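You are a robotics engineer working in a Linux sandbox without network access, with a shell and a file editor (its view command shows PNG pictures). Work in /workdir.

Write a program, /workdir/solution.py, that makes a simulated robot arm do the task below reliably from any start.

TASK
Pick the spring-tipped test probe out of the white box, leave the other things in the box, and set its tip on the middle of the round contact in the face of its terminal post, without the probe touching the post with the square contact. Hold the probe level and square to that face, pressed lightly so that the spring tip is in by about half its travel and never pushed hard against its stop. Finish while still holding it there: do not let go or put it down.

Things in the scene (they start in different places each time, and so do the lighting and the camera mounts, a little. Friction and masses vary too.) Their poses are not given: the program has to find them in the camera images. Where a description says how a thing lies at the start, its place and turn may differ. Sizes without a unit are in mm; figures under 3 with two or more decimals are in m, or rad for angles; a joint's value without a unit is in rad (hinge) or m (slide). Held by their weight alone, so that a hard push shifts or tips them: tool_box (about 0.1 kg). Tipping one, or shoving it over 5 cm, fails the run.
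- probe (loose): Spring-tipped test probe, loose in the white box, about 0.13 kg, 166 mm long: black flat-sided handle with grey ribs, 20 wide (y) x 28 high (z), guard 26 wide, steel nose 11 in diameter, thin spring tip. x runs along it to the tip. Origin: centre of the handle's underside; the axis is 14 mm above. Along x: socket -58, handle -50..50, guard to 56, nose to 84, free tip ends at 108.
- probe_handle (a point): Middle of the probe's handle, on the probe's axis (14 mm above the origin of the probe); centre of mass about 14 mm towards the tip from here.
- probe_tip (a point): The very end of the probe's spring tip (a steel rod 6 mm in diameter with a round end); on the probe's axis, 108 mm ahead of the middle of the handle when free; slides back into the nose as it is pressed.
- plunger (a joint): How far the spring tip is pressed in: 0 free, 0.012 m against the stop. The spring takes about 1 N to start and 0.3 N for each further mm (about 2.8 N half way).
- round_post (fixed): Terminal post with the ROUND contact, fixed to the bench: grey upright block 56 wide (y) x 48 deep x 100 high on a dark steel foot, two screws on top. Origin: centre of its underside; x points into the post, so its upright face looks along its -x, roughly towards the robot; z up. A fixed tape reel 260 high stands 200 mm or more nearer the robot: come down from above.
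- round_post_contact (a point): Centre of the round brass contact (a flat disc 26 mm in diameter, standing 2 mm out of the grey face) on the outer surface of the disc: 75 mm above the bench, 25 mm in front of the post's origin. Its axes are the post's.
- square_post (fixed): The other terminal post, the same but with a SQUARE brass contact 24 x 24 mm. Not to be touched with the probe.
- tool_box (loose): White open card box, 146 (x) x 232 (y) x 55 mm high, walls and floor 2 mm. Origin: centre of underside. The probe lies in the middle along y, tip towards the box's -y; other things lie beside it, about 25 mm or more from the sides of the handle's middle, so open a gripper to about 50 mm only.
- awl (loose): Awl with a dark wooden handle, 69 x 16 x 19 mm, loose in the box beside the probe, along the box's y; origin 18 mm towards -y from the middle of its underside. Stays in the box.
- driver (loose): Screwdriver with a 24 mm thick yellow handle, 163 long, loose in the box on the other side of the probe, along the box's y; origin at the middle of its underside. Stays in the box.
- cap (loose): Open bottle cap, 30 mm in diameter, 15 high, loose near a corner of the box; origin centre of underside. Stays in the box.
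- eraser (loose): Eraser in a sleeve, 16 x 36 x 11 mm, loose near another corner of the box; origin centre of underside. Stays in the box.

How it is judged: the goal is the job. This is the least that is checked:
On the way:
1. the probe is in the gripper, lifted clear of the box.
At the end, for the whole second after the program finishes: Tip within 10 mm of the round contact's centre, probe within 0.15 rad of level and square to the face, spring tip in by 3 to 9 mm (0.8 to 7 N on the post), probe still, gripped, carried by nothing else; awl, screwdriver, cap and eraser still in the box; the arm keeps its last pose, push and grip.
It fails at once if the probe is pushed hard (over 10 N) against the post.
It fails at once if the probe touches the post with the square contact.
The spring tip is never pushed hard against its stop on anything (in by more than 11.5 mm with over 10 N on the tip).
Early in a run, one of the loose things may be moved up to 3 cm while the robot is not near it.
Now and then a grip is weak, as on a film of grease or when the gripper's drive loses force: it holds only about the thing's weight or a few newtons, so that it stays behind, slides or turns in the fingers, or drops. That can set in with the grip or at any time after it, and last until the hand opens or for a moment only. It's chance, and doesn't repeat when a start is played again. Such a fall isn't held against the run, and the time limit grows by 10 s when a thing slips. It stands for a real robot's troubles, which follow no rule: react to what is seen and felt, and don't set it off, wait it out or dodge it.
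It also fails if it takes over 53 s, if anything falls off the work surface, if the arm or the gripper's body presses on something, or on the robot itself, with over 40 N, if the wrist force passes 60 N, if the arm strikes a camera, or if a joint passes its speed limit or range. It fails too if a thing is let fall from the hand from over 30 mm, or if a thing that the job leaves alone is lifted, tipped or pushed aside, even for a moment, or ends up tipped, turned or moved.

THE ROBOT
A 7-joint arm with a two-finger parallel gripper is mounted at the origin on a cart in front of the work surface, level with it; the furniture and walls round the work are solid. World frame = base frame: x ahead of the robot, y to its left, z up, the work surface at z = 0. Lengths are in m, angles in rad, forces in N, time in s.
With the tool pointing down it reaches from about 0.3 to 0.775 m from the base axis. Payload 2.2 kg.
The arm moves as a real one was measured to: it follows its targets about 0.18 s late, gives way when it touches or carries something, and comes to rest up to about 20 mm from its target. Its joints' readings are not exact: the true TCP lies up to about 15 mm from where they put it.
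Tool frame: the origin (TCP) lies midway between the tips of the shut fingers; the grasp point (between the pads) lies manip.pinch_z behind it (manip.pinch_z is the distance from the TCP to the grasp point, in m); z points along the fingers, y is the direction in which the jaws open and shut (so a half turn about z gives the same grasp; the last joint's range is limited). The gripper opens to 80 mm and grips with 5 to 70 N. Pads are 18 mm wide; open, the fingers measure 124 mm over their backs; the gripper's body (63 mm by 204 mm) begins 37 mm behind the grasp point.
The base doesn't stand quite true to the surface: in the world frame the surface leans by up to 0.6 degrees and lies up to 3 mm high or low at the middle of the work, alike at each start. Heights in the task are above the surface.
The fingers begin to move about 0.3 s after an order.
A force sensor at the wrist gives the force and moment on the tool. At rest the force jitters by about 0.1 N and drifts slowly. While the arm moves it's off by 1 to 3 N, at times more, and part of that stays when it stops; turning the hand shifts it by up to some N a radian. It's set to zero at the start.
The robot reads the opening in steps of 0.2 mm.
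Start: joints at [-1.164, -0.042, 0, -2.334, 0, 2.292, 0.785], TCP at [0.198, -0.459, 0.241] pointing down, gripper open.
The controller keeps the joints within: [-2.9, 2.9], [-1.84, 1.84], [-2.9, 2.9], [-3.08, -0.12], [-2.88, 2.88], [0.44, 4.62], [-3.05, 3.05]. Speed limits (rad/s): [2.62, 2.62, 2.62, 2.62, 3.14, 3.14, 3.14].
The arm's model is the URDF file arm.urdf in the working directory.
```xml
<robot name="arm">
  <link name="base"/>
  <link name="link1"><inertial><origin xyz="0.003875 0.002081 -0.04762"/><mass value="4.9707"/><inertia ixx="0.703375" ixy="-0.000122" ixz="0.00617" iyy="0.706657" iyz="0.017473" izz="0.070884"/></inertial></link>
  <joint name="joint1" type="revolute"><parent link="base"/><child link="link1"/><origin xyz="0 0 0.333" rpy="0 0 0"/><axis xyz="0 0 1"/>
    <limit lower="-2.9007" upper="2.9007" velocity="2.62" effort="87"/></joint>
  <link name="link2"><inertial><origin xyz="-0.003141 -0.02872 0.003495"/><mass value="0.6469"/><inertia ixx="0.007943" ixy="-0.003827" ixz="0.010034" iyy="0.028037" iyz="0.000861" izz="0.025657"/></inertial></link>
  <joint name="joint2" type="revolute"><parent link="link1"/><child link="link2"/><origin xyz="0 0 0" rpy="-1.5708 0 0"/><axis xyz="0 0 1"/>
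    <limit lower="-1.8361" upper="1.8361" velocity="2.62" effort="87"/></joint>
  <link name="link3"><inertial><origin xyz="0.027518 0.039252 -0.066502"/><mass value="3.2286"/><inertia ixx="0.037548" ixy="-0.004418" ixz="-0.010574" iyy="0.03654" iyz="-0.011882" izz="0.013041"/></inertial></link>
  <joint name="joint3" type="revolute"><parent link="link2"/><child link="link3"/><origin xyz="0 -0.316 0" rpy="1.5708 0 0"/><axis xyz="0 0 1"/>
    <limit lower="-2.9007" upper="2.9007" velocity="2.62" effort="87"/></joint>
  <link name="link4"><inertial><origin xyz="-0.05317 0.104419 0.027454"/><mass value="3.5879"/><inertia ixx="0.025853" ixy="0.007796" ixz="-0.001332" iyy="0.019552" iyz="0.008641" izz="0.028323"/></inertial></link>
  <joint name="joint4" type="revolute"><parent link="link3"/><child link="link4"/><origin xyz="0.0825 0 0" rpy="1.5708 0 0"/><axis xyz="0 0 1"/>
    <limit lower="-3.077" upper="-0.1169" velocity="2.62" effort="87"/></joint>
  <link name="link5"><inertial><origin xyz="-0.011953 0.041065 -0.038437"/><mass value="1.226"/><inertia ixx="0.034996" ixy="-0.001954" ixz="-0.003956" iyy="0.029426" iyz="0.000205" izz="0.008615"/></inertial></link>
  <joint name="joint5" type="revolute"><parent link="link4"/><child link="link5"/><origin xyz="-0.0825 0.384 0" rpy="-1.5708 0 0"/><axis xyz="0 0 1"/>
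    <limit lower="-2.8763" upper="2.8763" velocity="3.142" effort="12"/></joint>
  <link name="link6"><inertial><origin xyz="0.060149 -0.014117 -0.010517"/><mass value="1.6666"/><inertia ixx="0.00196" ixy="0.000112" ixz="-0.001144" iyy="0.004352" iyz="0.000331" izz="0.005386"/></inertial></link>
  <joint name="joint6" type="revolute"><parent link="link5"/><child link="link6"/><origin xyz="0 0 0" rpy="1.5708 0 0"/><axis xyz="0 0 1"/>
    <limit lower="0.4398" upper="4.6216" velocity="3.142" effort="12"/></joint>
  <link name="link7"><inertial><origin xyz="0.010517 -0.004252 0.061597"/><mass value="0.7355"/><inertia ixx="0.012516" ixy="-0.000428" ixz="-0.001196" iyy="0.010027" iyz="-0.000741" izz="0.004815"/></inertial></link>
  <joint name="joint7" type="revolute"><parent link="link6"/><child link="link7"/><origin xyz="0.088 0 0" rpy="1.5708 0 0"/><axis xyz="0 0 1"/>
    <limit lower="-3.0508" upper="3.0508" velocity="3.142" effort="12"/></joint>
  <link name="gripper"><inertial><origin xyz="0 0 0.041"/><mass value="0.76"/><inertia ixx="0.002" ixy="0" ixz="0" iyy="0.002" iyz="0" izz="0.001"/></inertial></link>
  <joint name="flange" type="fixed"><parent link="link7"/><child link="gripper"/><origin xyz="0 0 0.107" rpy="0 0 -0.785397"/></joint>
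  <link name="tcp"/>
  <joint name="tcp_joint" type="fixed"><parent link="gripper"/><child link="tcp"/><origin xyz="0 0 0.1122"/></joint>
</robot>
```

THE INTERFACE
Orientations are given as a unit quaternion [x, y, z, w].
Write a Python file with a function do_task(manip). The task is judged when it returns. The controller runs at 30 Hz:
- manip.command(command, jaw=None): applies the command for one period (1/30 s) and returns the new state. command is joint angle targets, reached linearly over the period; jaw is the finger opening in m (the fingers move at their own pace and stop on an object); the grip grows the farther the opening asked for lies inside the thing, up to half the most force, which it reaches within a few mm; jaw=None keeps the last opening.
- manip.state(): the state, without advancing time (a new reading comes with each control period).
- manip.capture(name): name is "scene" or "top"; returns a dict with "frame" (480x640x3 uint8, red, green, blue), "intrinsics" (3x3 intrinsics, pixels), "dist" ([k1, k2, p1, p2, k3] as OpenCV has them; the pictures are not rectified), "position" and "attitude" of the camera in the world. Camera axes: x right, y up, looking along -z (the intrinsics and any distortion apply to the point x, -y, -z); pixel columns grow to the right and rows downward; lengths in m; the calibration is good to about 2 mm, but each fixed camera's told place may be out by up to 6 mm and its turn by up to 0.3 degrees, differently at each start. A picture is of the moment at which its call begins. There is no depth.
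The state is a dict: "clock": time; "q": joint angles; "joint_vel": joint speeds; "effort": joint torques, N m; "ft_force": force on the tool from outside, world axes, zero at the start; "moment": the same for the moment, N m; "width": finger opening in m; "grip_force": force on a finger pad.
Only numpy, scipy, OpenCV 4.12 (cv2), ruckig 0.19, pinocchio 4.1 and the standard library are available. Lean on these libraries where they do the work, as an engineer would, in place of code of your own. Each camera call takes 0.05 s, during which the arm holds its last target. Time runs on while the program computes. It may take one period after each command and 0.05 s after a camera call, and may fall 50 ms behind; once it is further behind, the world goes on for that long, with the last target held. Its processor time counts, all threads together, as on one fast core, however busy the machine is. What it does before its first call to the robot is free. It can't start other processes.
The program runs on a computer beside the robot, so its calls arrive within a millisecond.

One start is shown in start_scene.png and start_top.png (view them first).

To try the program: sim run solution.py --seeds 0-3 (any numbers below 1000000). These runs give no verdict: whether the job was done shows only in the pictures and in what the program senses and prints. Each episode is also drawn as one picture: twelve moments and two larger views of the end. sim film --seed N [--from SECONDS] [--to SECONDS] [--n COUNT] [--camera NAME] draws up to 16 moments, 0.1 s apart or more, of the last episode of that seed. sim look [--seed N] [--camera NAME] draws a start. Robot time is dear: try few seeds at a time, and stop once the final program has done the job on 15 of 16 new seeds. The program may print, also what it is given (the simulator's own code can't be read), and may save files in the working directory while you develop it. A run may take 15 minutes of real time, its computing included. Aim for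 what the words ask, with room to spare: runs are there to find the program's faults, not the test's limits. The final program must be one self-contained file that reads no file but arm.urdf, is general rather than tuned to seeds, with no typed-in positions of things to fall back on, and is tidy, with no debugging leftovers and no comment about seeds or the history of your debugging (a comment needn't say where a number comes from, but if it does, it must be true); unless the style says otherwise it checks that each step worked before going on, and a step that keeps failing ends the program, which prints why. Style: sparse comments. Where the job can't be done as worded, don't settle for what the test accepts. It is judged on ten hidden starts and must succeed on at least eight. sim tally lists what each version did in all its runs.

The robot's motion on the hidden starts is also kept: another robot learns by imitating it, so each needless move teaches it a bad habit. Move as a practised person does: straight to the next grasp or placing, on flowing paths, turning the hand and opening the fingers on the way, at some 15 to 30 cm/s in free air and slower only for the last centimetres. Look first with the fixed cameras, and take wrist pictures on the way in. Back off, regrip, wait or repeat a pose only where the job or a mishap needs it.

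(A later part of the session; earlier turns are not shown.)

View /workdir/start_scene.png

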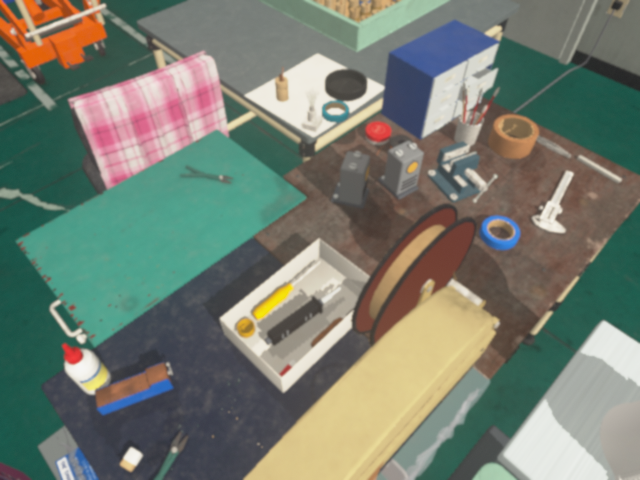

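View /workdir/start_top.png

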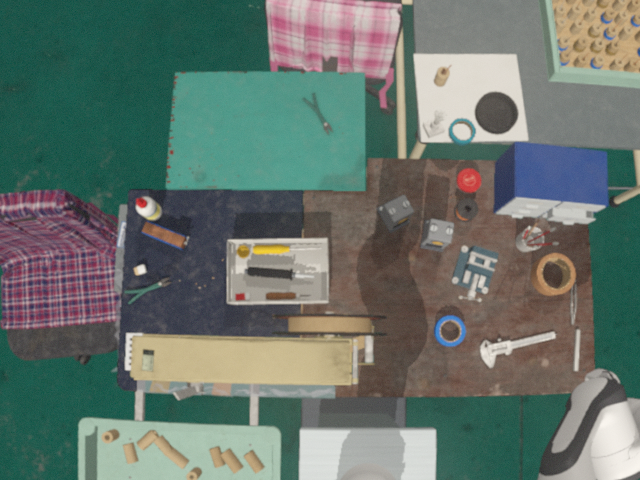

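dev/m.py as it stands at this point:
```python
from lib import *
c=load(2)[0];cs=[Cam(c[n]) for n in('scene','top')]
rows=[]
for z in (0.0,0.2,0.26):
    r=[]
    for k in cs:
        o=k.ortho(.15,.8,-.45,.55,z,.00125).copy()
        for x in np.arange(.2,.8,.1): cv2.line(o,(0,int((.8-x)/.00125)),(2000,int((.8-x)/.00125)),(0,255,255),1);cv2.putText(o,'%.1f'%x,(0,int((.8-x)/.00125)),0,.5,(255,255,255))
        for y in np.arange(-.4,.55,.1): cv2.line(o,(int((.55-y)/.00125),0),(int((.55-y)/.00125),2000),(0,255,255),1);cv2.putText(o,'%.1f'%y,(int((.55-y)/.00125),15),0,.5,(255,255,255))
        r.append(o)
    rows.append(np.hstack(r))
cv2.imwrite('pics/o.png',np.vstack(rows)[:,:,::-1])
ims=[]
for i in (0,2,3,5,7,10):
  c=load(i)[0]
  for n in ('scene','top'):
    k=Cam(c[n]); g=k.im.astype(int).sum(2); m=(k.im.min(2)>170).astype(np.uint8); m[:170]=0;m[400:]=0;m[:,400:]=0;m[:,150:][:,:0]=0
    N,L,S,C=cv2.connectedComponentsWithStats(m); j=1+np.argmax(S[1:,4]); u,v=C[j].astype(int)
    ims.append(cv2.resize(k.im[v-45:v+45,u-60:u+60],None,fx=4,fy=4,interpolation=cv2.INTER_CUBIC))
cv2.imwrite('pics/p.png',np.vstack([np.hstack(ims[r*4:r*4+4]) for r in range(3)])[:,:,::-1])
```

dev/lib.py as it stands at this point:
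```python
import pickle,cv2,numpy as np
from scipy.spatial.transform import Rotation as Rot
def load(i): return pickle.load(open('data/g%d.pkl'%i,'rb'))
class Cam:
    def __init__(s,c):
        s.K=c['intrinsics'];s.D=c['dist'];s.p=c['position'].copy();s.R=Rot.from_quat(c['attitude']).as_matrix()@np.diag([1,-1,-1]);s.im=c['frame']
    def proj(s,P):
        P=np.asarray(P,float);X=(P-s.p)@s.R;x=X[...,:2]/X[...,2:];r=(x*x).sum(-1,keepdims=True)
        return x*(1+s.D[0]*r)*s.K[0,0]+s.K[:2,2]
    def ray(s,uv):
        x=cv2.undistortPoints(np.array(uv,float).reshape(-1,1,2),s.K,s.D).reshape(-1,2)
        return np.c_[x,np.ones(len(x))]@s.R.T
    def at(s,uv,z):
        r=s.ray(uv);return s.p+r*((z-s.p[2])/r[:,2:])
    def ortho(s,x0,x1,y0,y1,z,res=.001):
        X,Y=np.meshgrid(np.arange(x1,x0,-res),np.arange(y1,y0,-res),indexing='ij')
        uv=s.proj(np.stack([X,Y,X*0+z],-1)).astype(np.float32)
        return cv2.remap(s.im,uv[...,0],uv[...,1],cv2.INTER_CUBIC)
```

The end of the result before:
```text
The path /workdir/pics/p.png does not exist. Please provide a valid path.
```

```bash
cd /workdir; python3 dev/m.py
```

View /workdir/pics/o.png

View /workdir/pics/p.png

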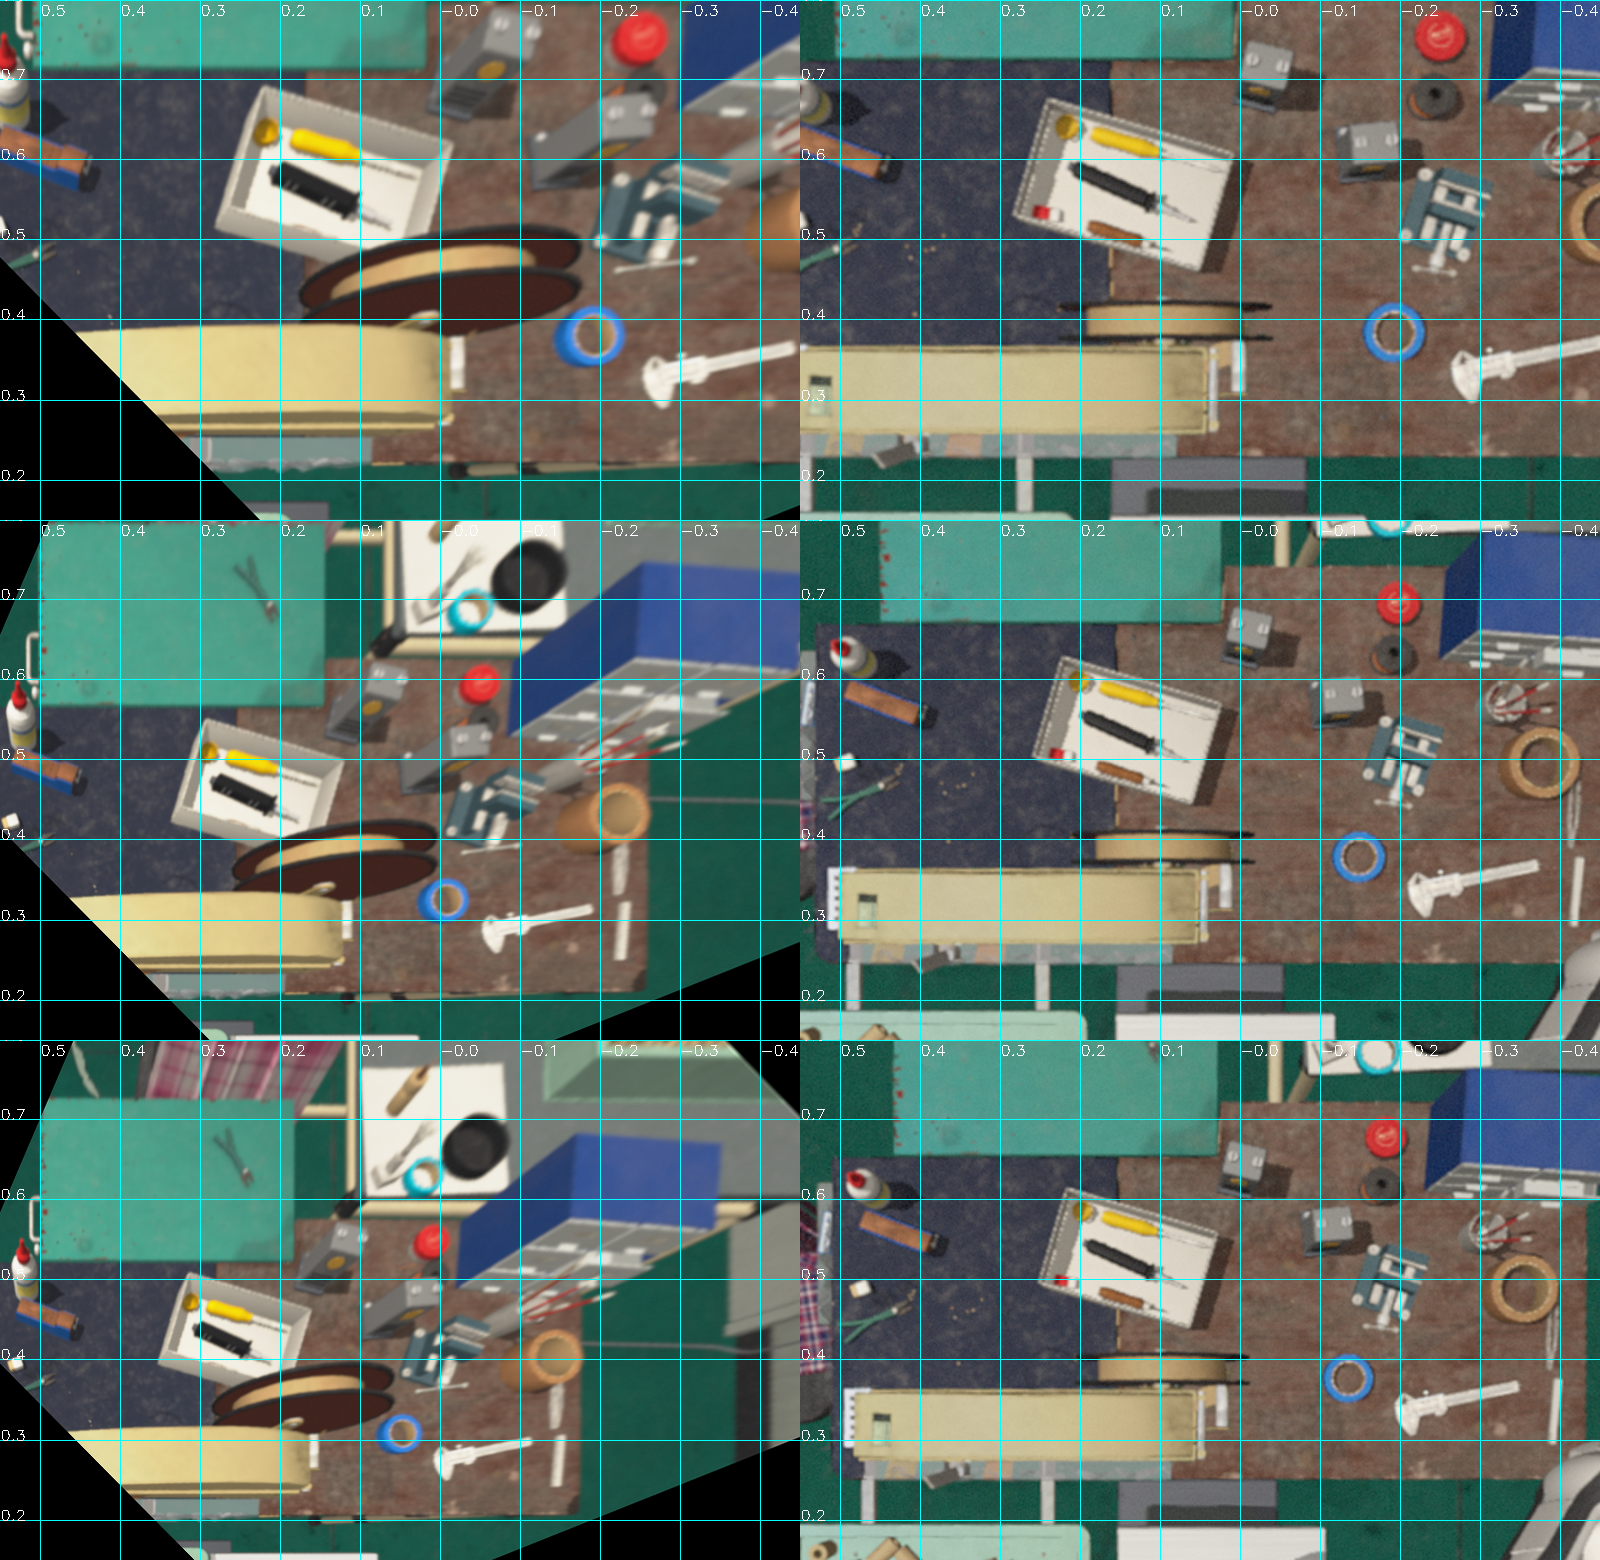

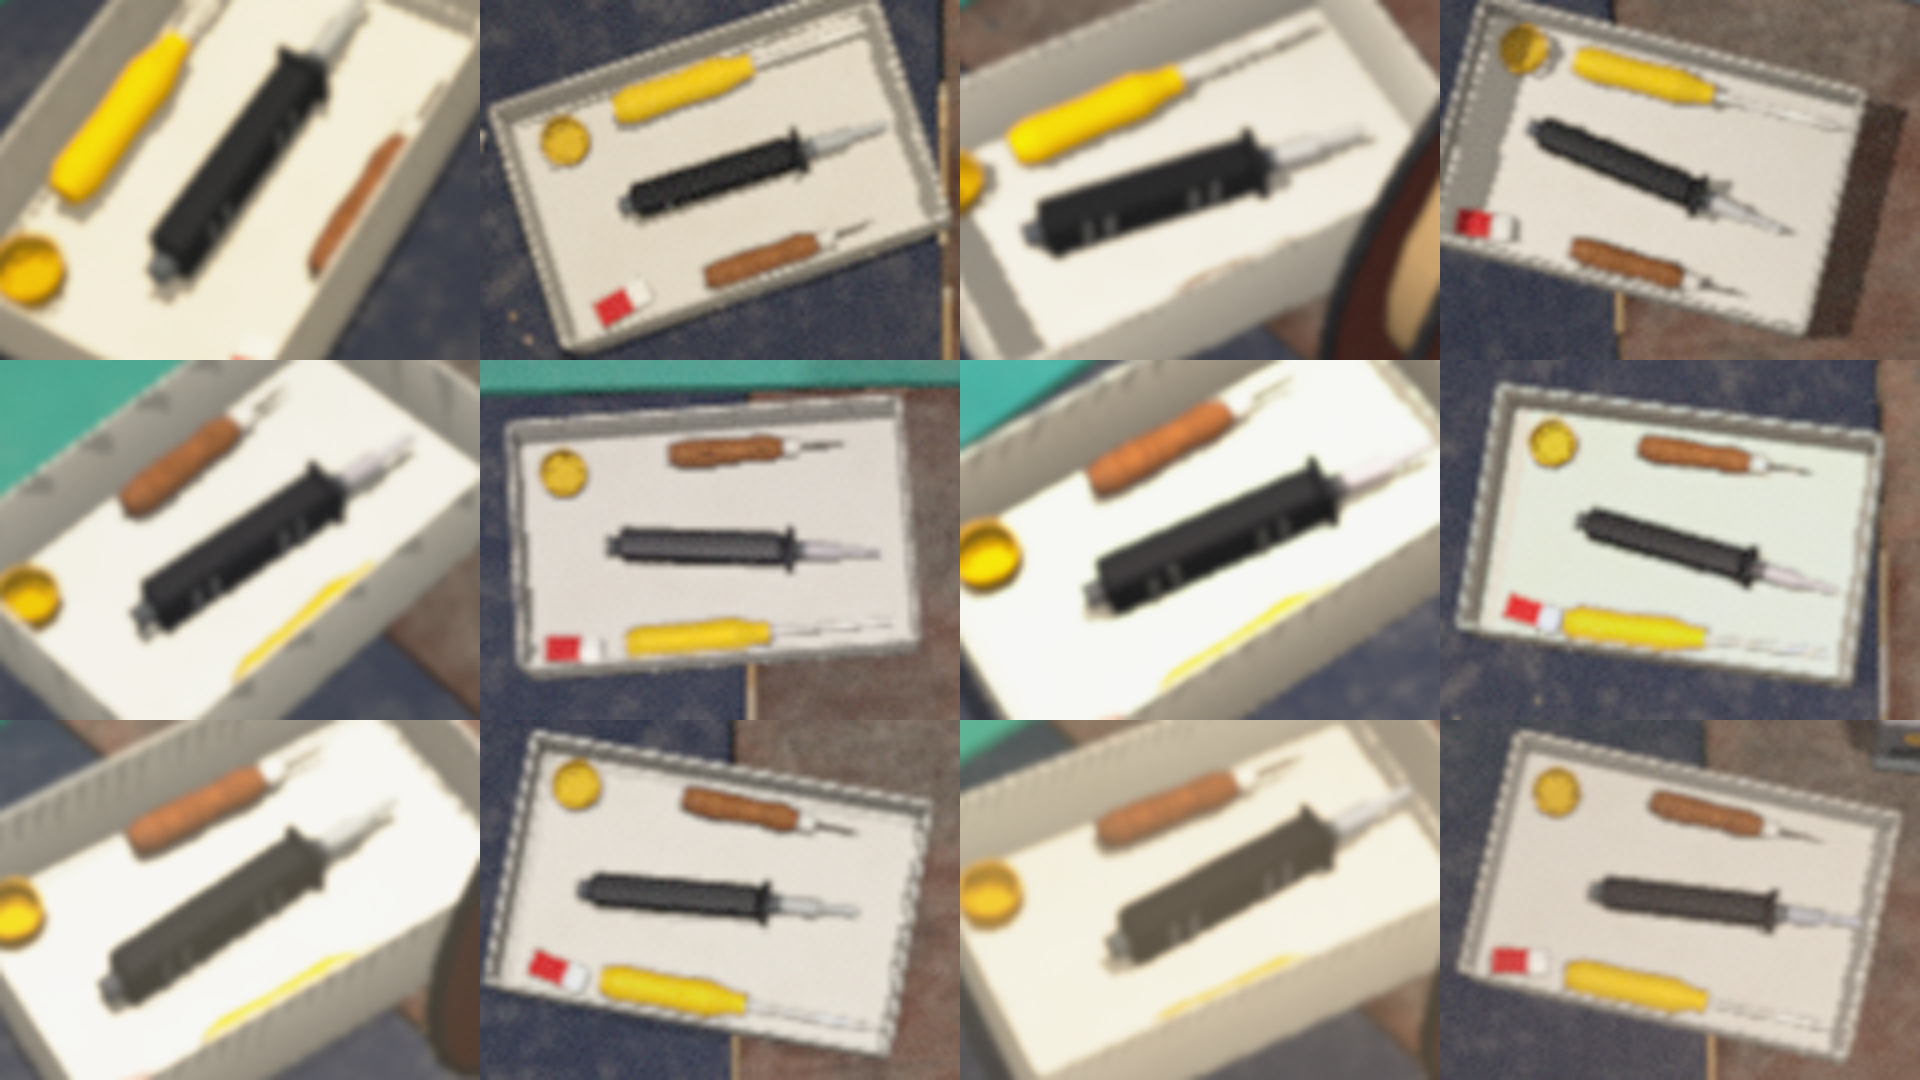

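```bash
cd /workdir; mkdir -p log; cat > dev/explore.py <<'E'
import pickle, numpy as np, pinocchio as pin
M=pin.buildModelFromUrdf('arm.urdf');D=M.createData();F=M.getFrameId('tcp')
def fk(q):
    pin.framesForwardKinematics(M,D,q);return D.oMf[F].copy()
def down(y): c,s=np.cos(y),np.sin(y);return np.array([[c,s,0],[s,-c,0],[0,0,-1.]])
def ik(p,R,q):
    q=q.copy()
    for _ in range(20):
        T=fk(q);e=np.r_[p-T.translation,pin.log3(R@T.rotation.T)]
        J=pin.computeFrameJacobian(M,D,q,F,pin.LOCAL_WORLD_ALIGNED)[:,[0,1,3,4,5,6]]
        q[[0,1,3,4,5,6]]+=np.linalg.solve(J,e)
    return q
def do_task(m):
    log=[];shots=[]
    st={'q':m.state()['q'].copy(),'x':np.r_[fk(m.state()['q']).translation,-1.164]}
    def cmd(jaw=None):
        s=m.command(st['q'],jaw);log.append((st['q'].copy(),s))
    def shot():
        shots.append((m.state(),{n:m.capture(n) for n in('scene','top')}))
    def go(x,T,jaw=None,wait=20):
        x0=st['x'];x=np.array(x);n=int(T*30)
        for i in range(1,n+1):
            u=i/n;u=u**3*(10-15*u+6*u*u);xx=x0+(x-x0)*u;st['q']=ik(xx[:3],down(xx[3]),st['q']);cmd(jaw)
        st['x']=x
        for i in range(wait):cmd()
        if wait: shot(); print((fk(m.state()['q']).translation-x[:3]).round(4),m.state()['ft_force'].round(2),m.state()['q'].round(2))
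    shot()
    go([.45,-.2,.33,-1.3],1.5,.05,0)
    go([.555,.15,.3,-2.0],1.8)
    go([.555,.15,.15,-2.0],1.)
    go([.555,.15,.07,-2.0],1.)
    go([.555,.15,.18,-2.0],1.)
    go([.55,0,.18,-.15],1.8,.02)
    go([.55,-.01,.09,-.15],1.)
    go([.55,-.01,.18,-.15],1.,None,0)
    go([.5,-.13,.18,.15],1.)
    go([.46,-.13,.09,.15],1.)
    pickle.dump((log,shots),open('log/ex.pkl','wb'))
E
sim run dev/explore.py --seeds 2; cat > dev/m.py <<'E'
from lib import *
log,shots=pickle.load(open('log/ex.pkl','rb'))
a=[s[1]['scene']['frame'][20:380,180:540] for s in shots[1:]];b=[s[1]['top']['frame'][70:430,170:530] for s in shots[1:]]
cv2.imwrite('pics/p.png',cv2.resize(np.vstack([np.hstack(a[:4]),np.hstack(b[:4]),np.hstack(a[4:]),np.hstack(b[4:])]),None,fx=1.35,fy=1.35,interpolation=cv2.INTER_CUBIC)[:,:,::-1])
E
python3 dev/m.py
```

View /workdir/pics/p.png

```text
seed 2: ran (19.63 s)
  peaks (forces smoothed over 0.04 s; joint_speed as a share of its limit): {'wrist_N': 1.74, 'joint_speed': 0.69}
  printed:
    [-0.0066 -0.0016 -0.0068] [-0.99 -0.9  -0.09] [ 0.26  0.09  0.01 -2.03  0.    2.11  3.03]
    [-0.0035 -0.0006 -0.0086] [-0.94 -0.77  0.09] [ 0.26  0.33  0.01 -2.12 -0.    2.43  3.03]
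    [-0.0075 -0.0016 -0.0056] [-0.9  -0.62  0.  ] [ 0.26  0.48  0.01 -2.14 -0.    2.59  3.03]
    [-0.0011 -0.0001 -0.0055] [-0.78 -0.78 -0.07] [ 0.26  0.26  0.01 -2.12 -0.    2.39  3.03]
    [ 0.0027  0.0021 -0.0078] [ 0.11  1.34 -0.  ] [ 0.01  0.22 -0.   -2.19 -0.    2.39  0.96]
    [-0.0059  0.0033 -0.0054] [-0.06  1.26  0.02] [-0.01  0.38 -0.   -2.23  0.    2.6   0.94]
    [ 0.002  -0.0012 -0.0072] [-0.14  1.62  0.03] [-0.25  0.14 -0.   -2.31  0.    2.43  0.4 ]
    [-0.0014  0.0038 -0.0034] [-0.33  1.75  0.05] [-0.26  0.24 -0.   -2.47  0.    2.69  0.38]
seed 2 drawn, picture: /workdir/pics/film_13_2.png
1 run
```

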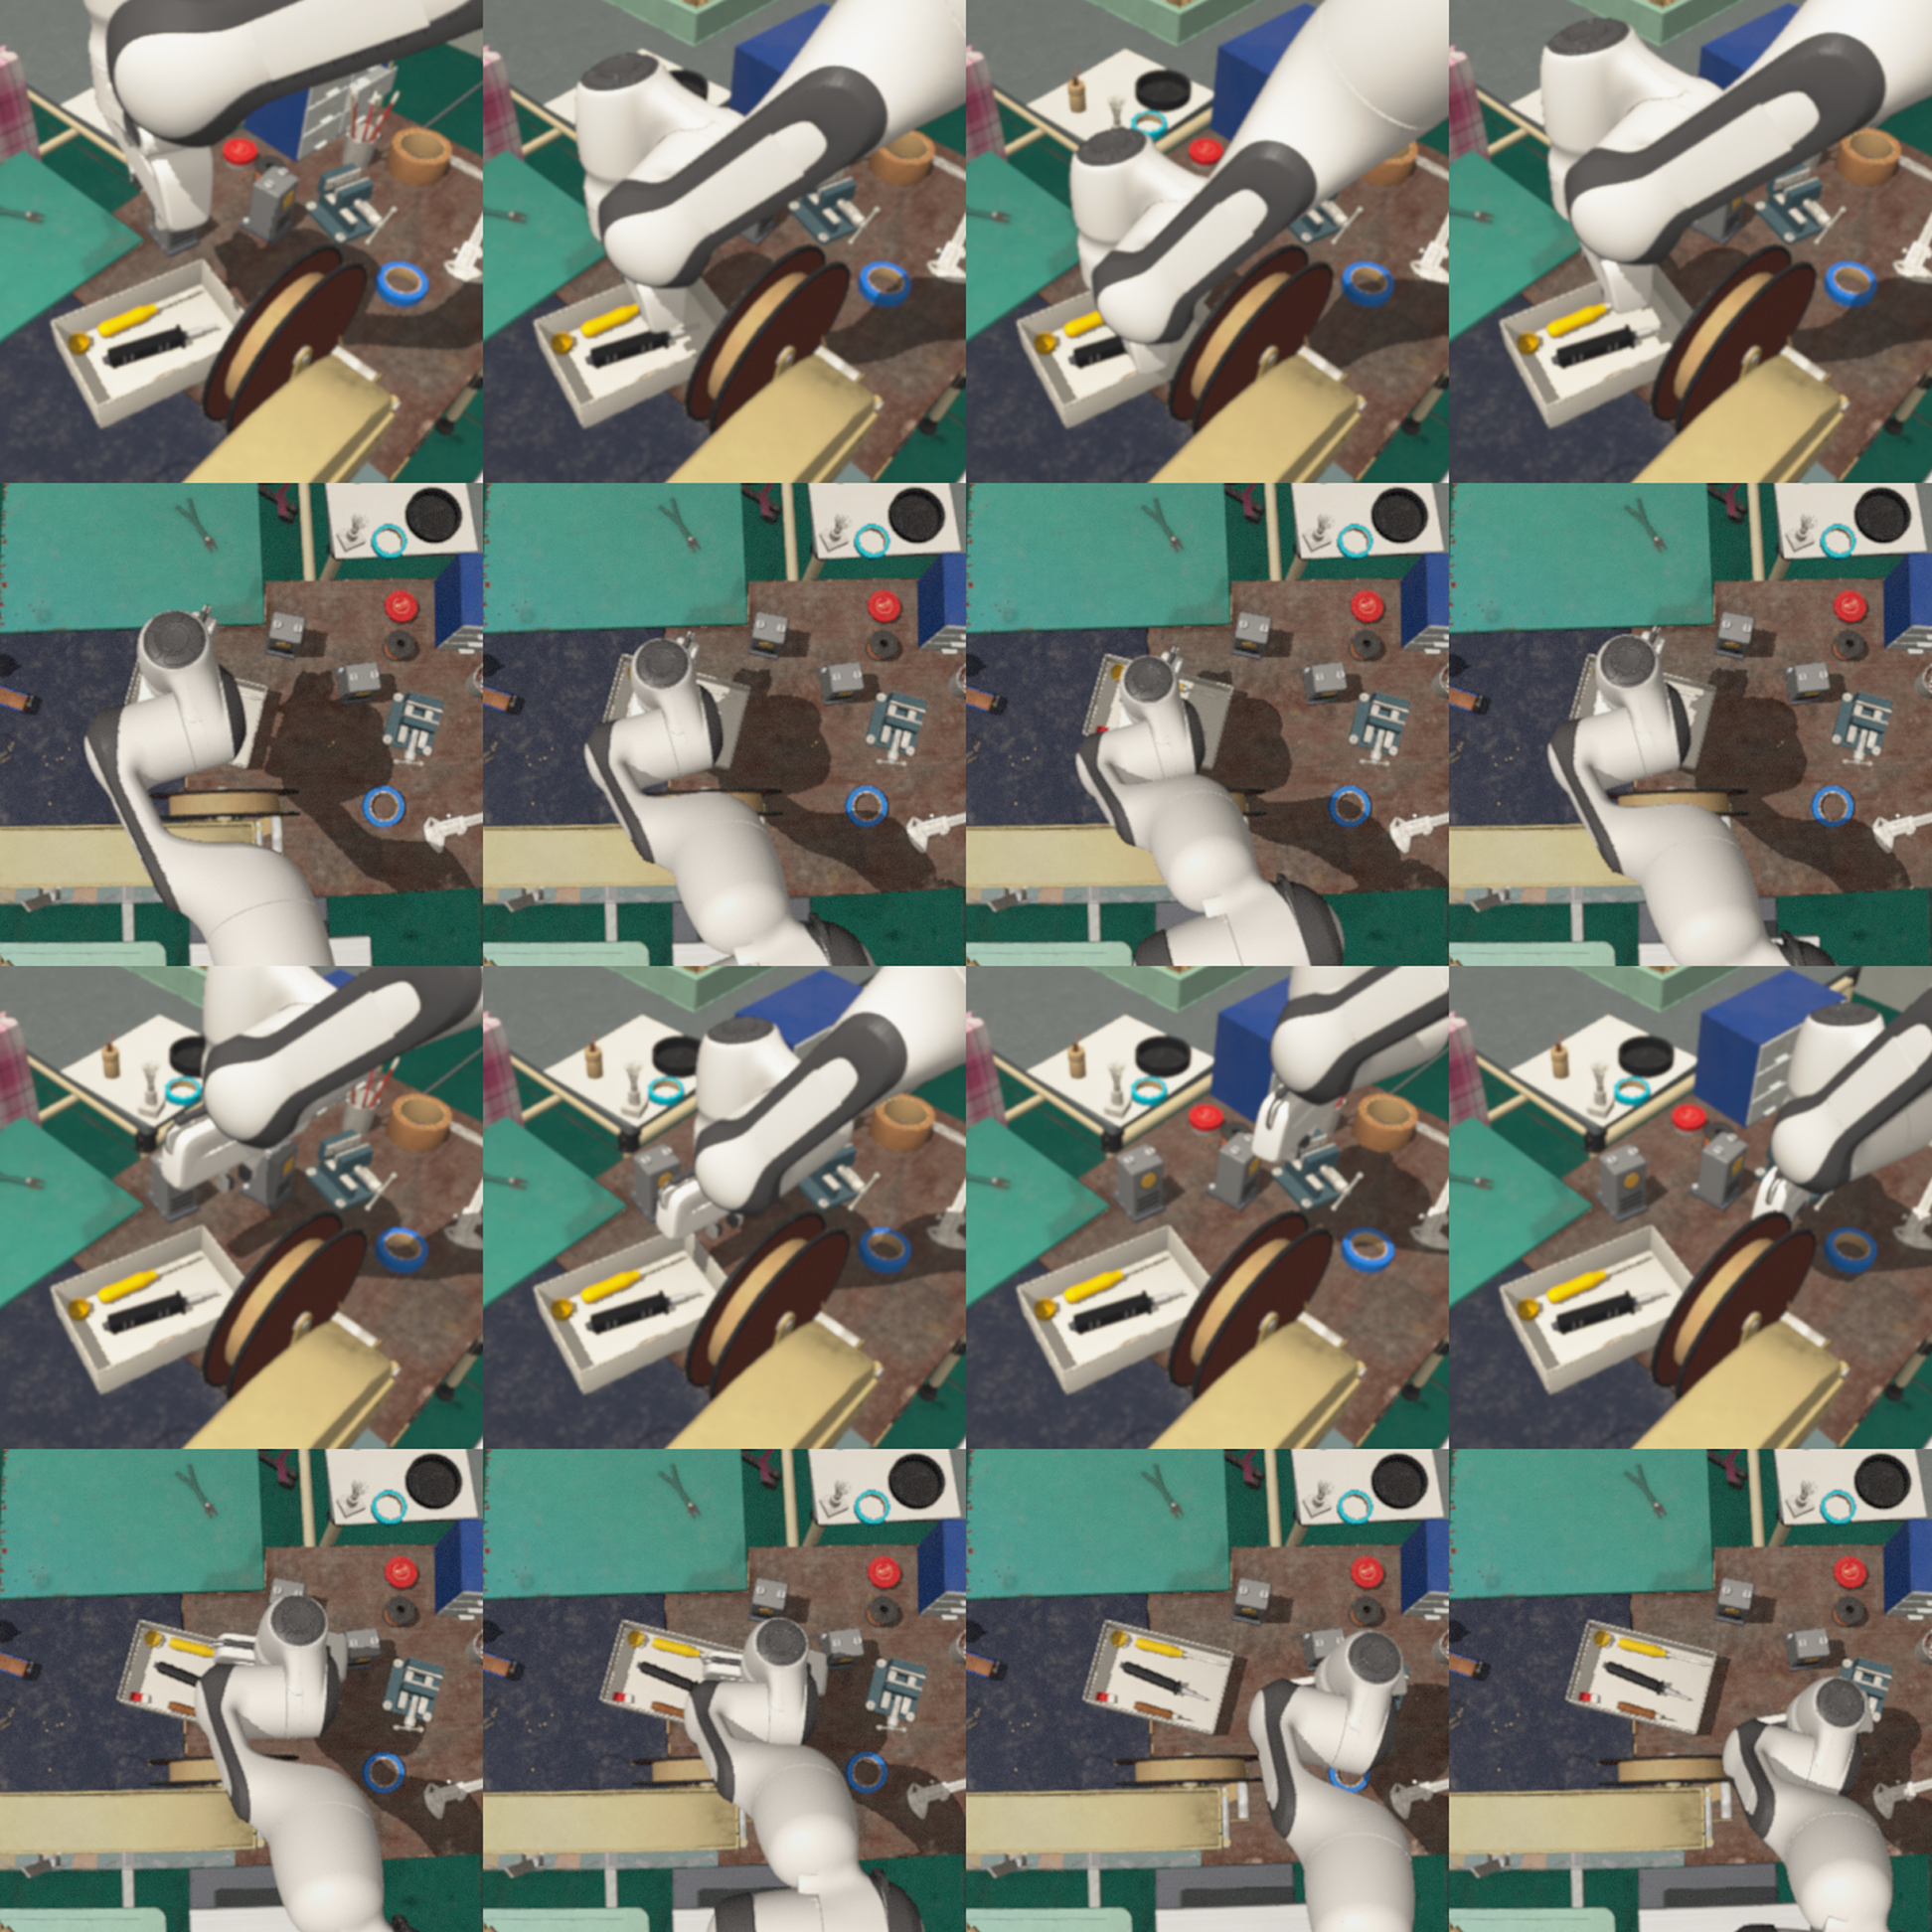

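```bash
cd /workdir; cat >> dev/lib.py <<'E'
import pinocchio as pin
M=pin.buildModelFromUrdf('arm.urdf');D=M.createData();F=M.getFrameId('tcp')
def fk(q):
    pin.framesForwardKinematics(M,D,q);return D.oMf[F].copy()
def plot(panels,t,name,W=1800,H=220):
    out=[]
    cols=[(0,0,220),(0,160,0),(220,0,0),(0,160,200),(200,0,200),(200,160,0),(0,0,0)]
    for title,Y in panels:
        Y=np.asarray(Y,float).reshape(len(t),-1);im=np.full((H,W,3),255,np.uint8);lo,hi=np.nanmin(Y),np.nanmax(Y)+1e-9
        X=(t-t[0])/(t[-1]-t[0])*(W-70)+65
        for s in range(int(np.ceil(t[0])),int(t[-1])+1):
            x=int((s-t[0])/(t[-1]-t[0])*(W-70)+65);cv2.line(im,(x,0),(x,H),(225,225,225));cv2.putText(im,str(s),(x,H-2),0,.4,(0,0,0))
        for v in np.linspace(lo,hi,5):
            y=int(H-12-(v-lo)/(hi-lo)*(H-24));cv2.line(im,(60,y),(W,y),(225,225,225));cv2.putText(im,'%.3g'%v,(0,y+4),0,.4,(0,0,0))
        for k in range(Y.shape[1]):
            cv2.polylines(im,[np.c_[X,H-12-(Y[:,k]-lo)/(hi-lo)*(H-24)].astype(np.int32)],False,cols[k%7],1,cv2.LINE_AA)
        cv2.putText(im,title,(80,14),0,.5,(0,0,0));out.append(im)
    cv2.imwrite(name,np.vstack(out))
E
cat > dev/m.py <<'E'
from lib import *
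log,shots=pickle.load(open('log/ex.pkl','rb'))
t=np.array([s['clock'] for _,s in log]);qc=np.array([q for q,_ in log]);q=np.array([s['q'] for _,s in log])
P=np.array([fk(x).translation for x in q]);Pc=np.array([fk(x).translation for x in qc])
qd=np.array([np.interp(t-.18,t,qc[:,j]) for j in range(7)]).T
Pd=np.array([fk(x).translation for x in qd])
plot([('P',P),('q-qdelayed',q-qd),('P-Pdelayed',P-Pd),('F',[s['ft_force'] for _,s in log]),('M',[s['moment'] for _,s in log]),('v',[s['joint_vel'] for _,s in log]),('w',[s['width'] for _,s in log])],t,'pics/p.png')
ims=[]
for n in('scene','top'):
  r=[]
  for s,c in shots[2:9]:
    k=Cam(c[n]);T=fk(s['q']);u,v=k.proj(T.act(np.array([0,0,-.30])))
    im=cv2.getRectSubPix(k.im,(80,80),(u,v));im=cv2.resize(im,None,fx=3.5,fy=3.5,interpolation=cv2.INTER_CUBIC);cv2.circle(im,(140,140),2,(255,0,0),-1);r.append(im)
  ims.append(np.hstack(r))
cv2.imwrite('pics/o.png',np.vstack(ims)[:,:,::-1])
E
python3 dev/m.py
```

View /workdir/pics/p.png

View /workdir/pics/o.png

View /workdir/pics/film_13_2.png

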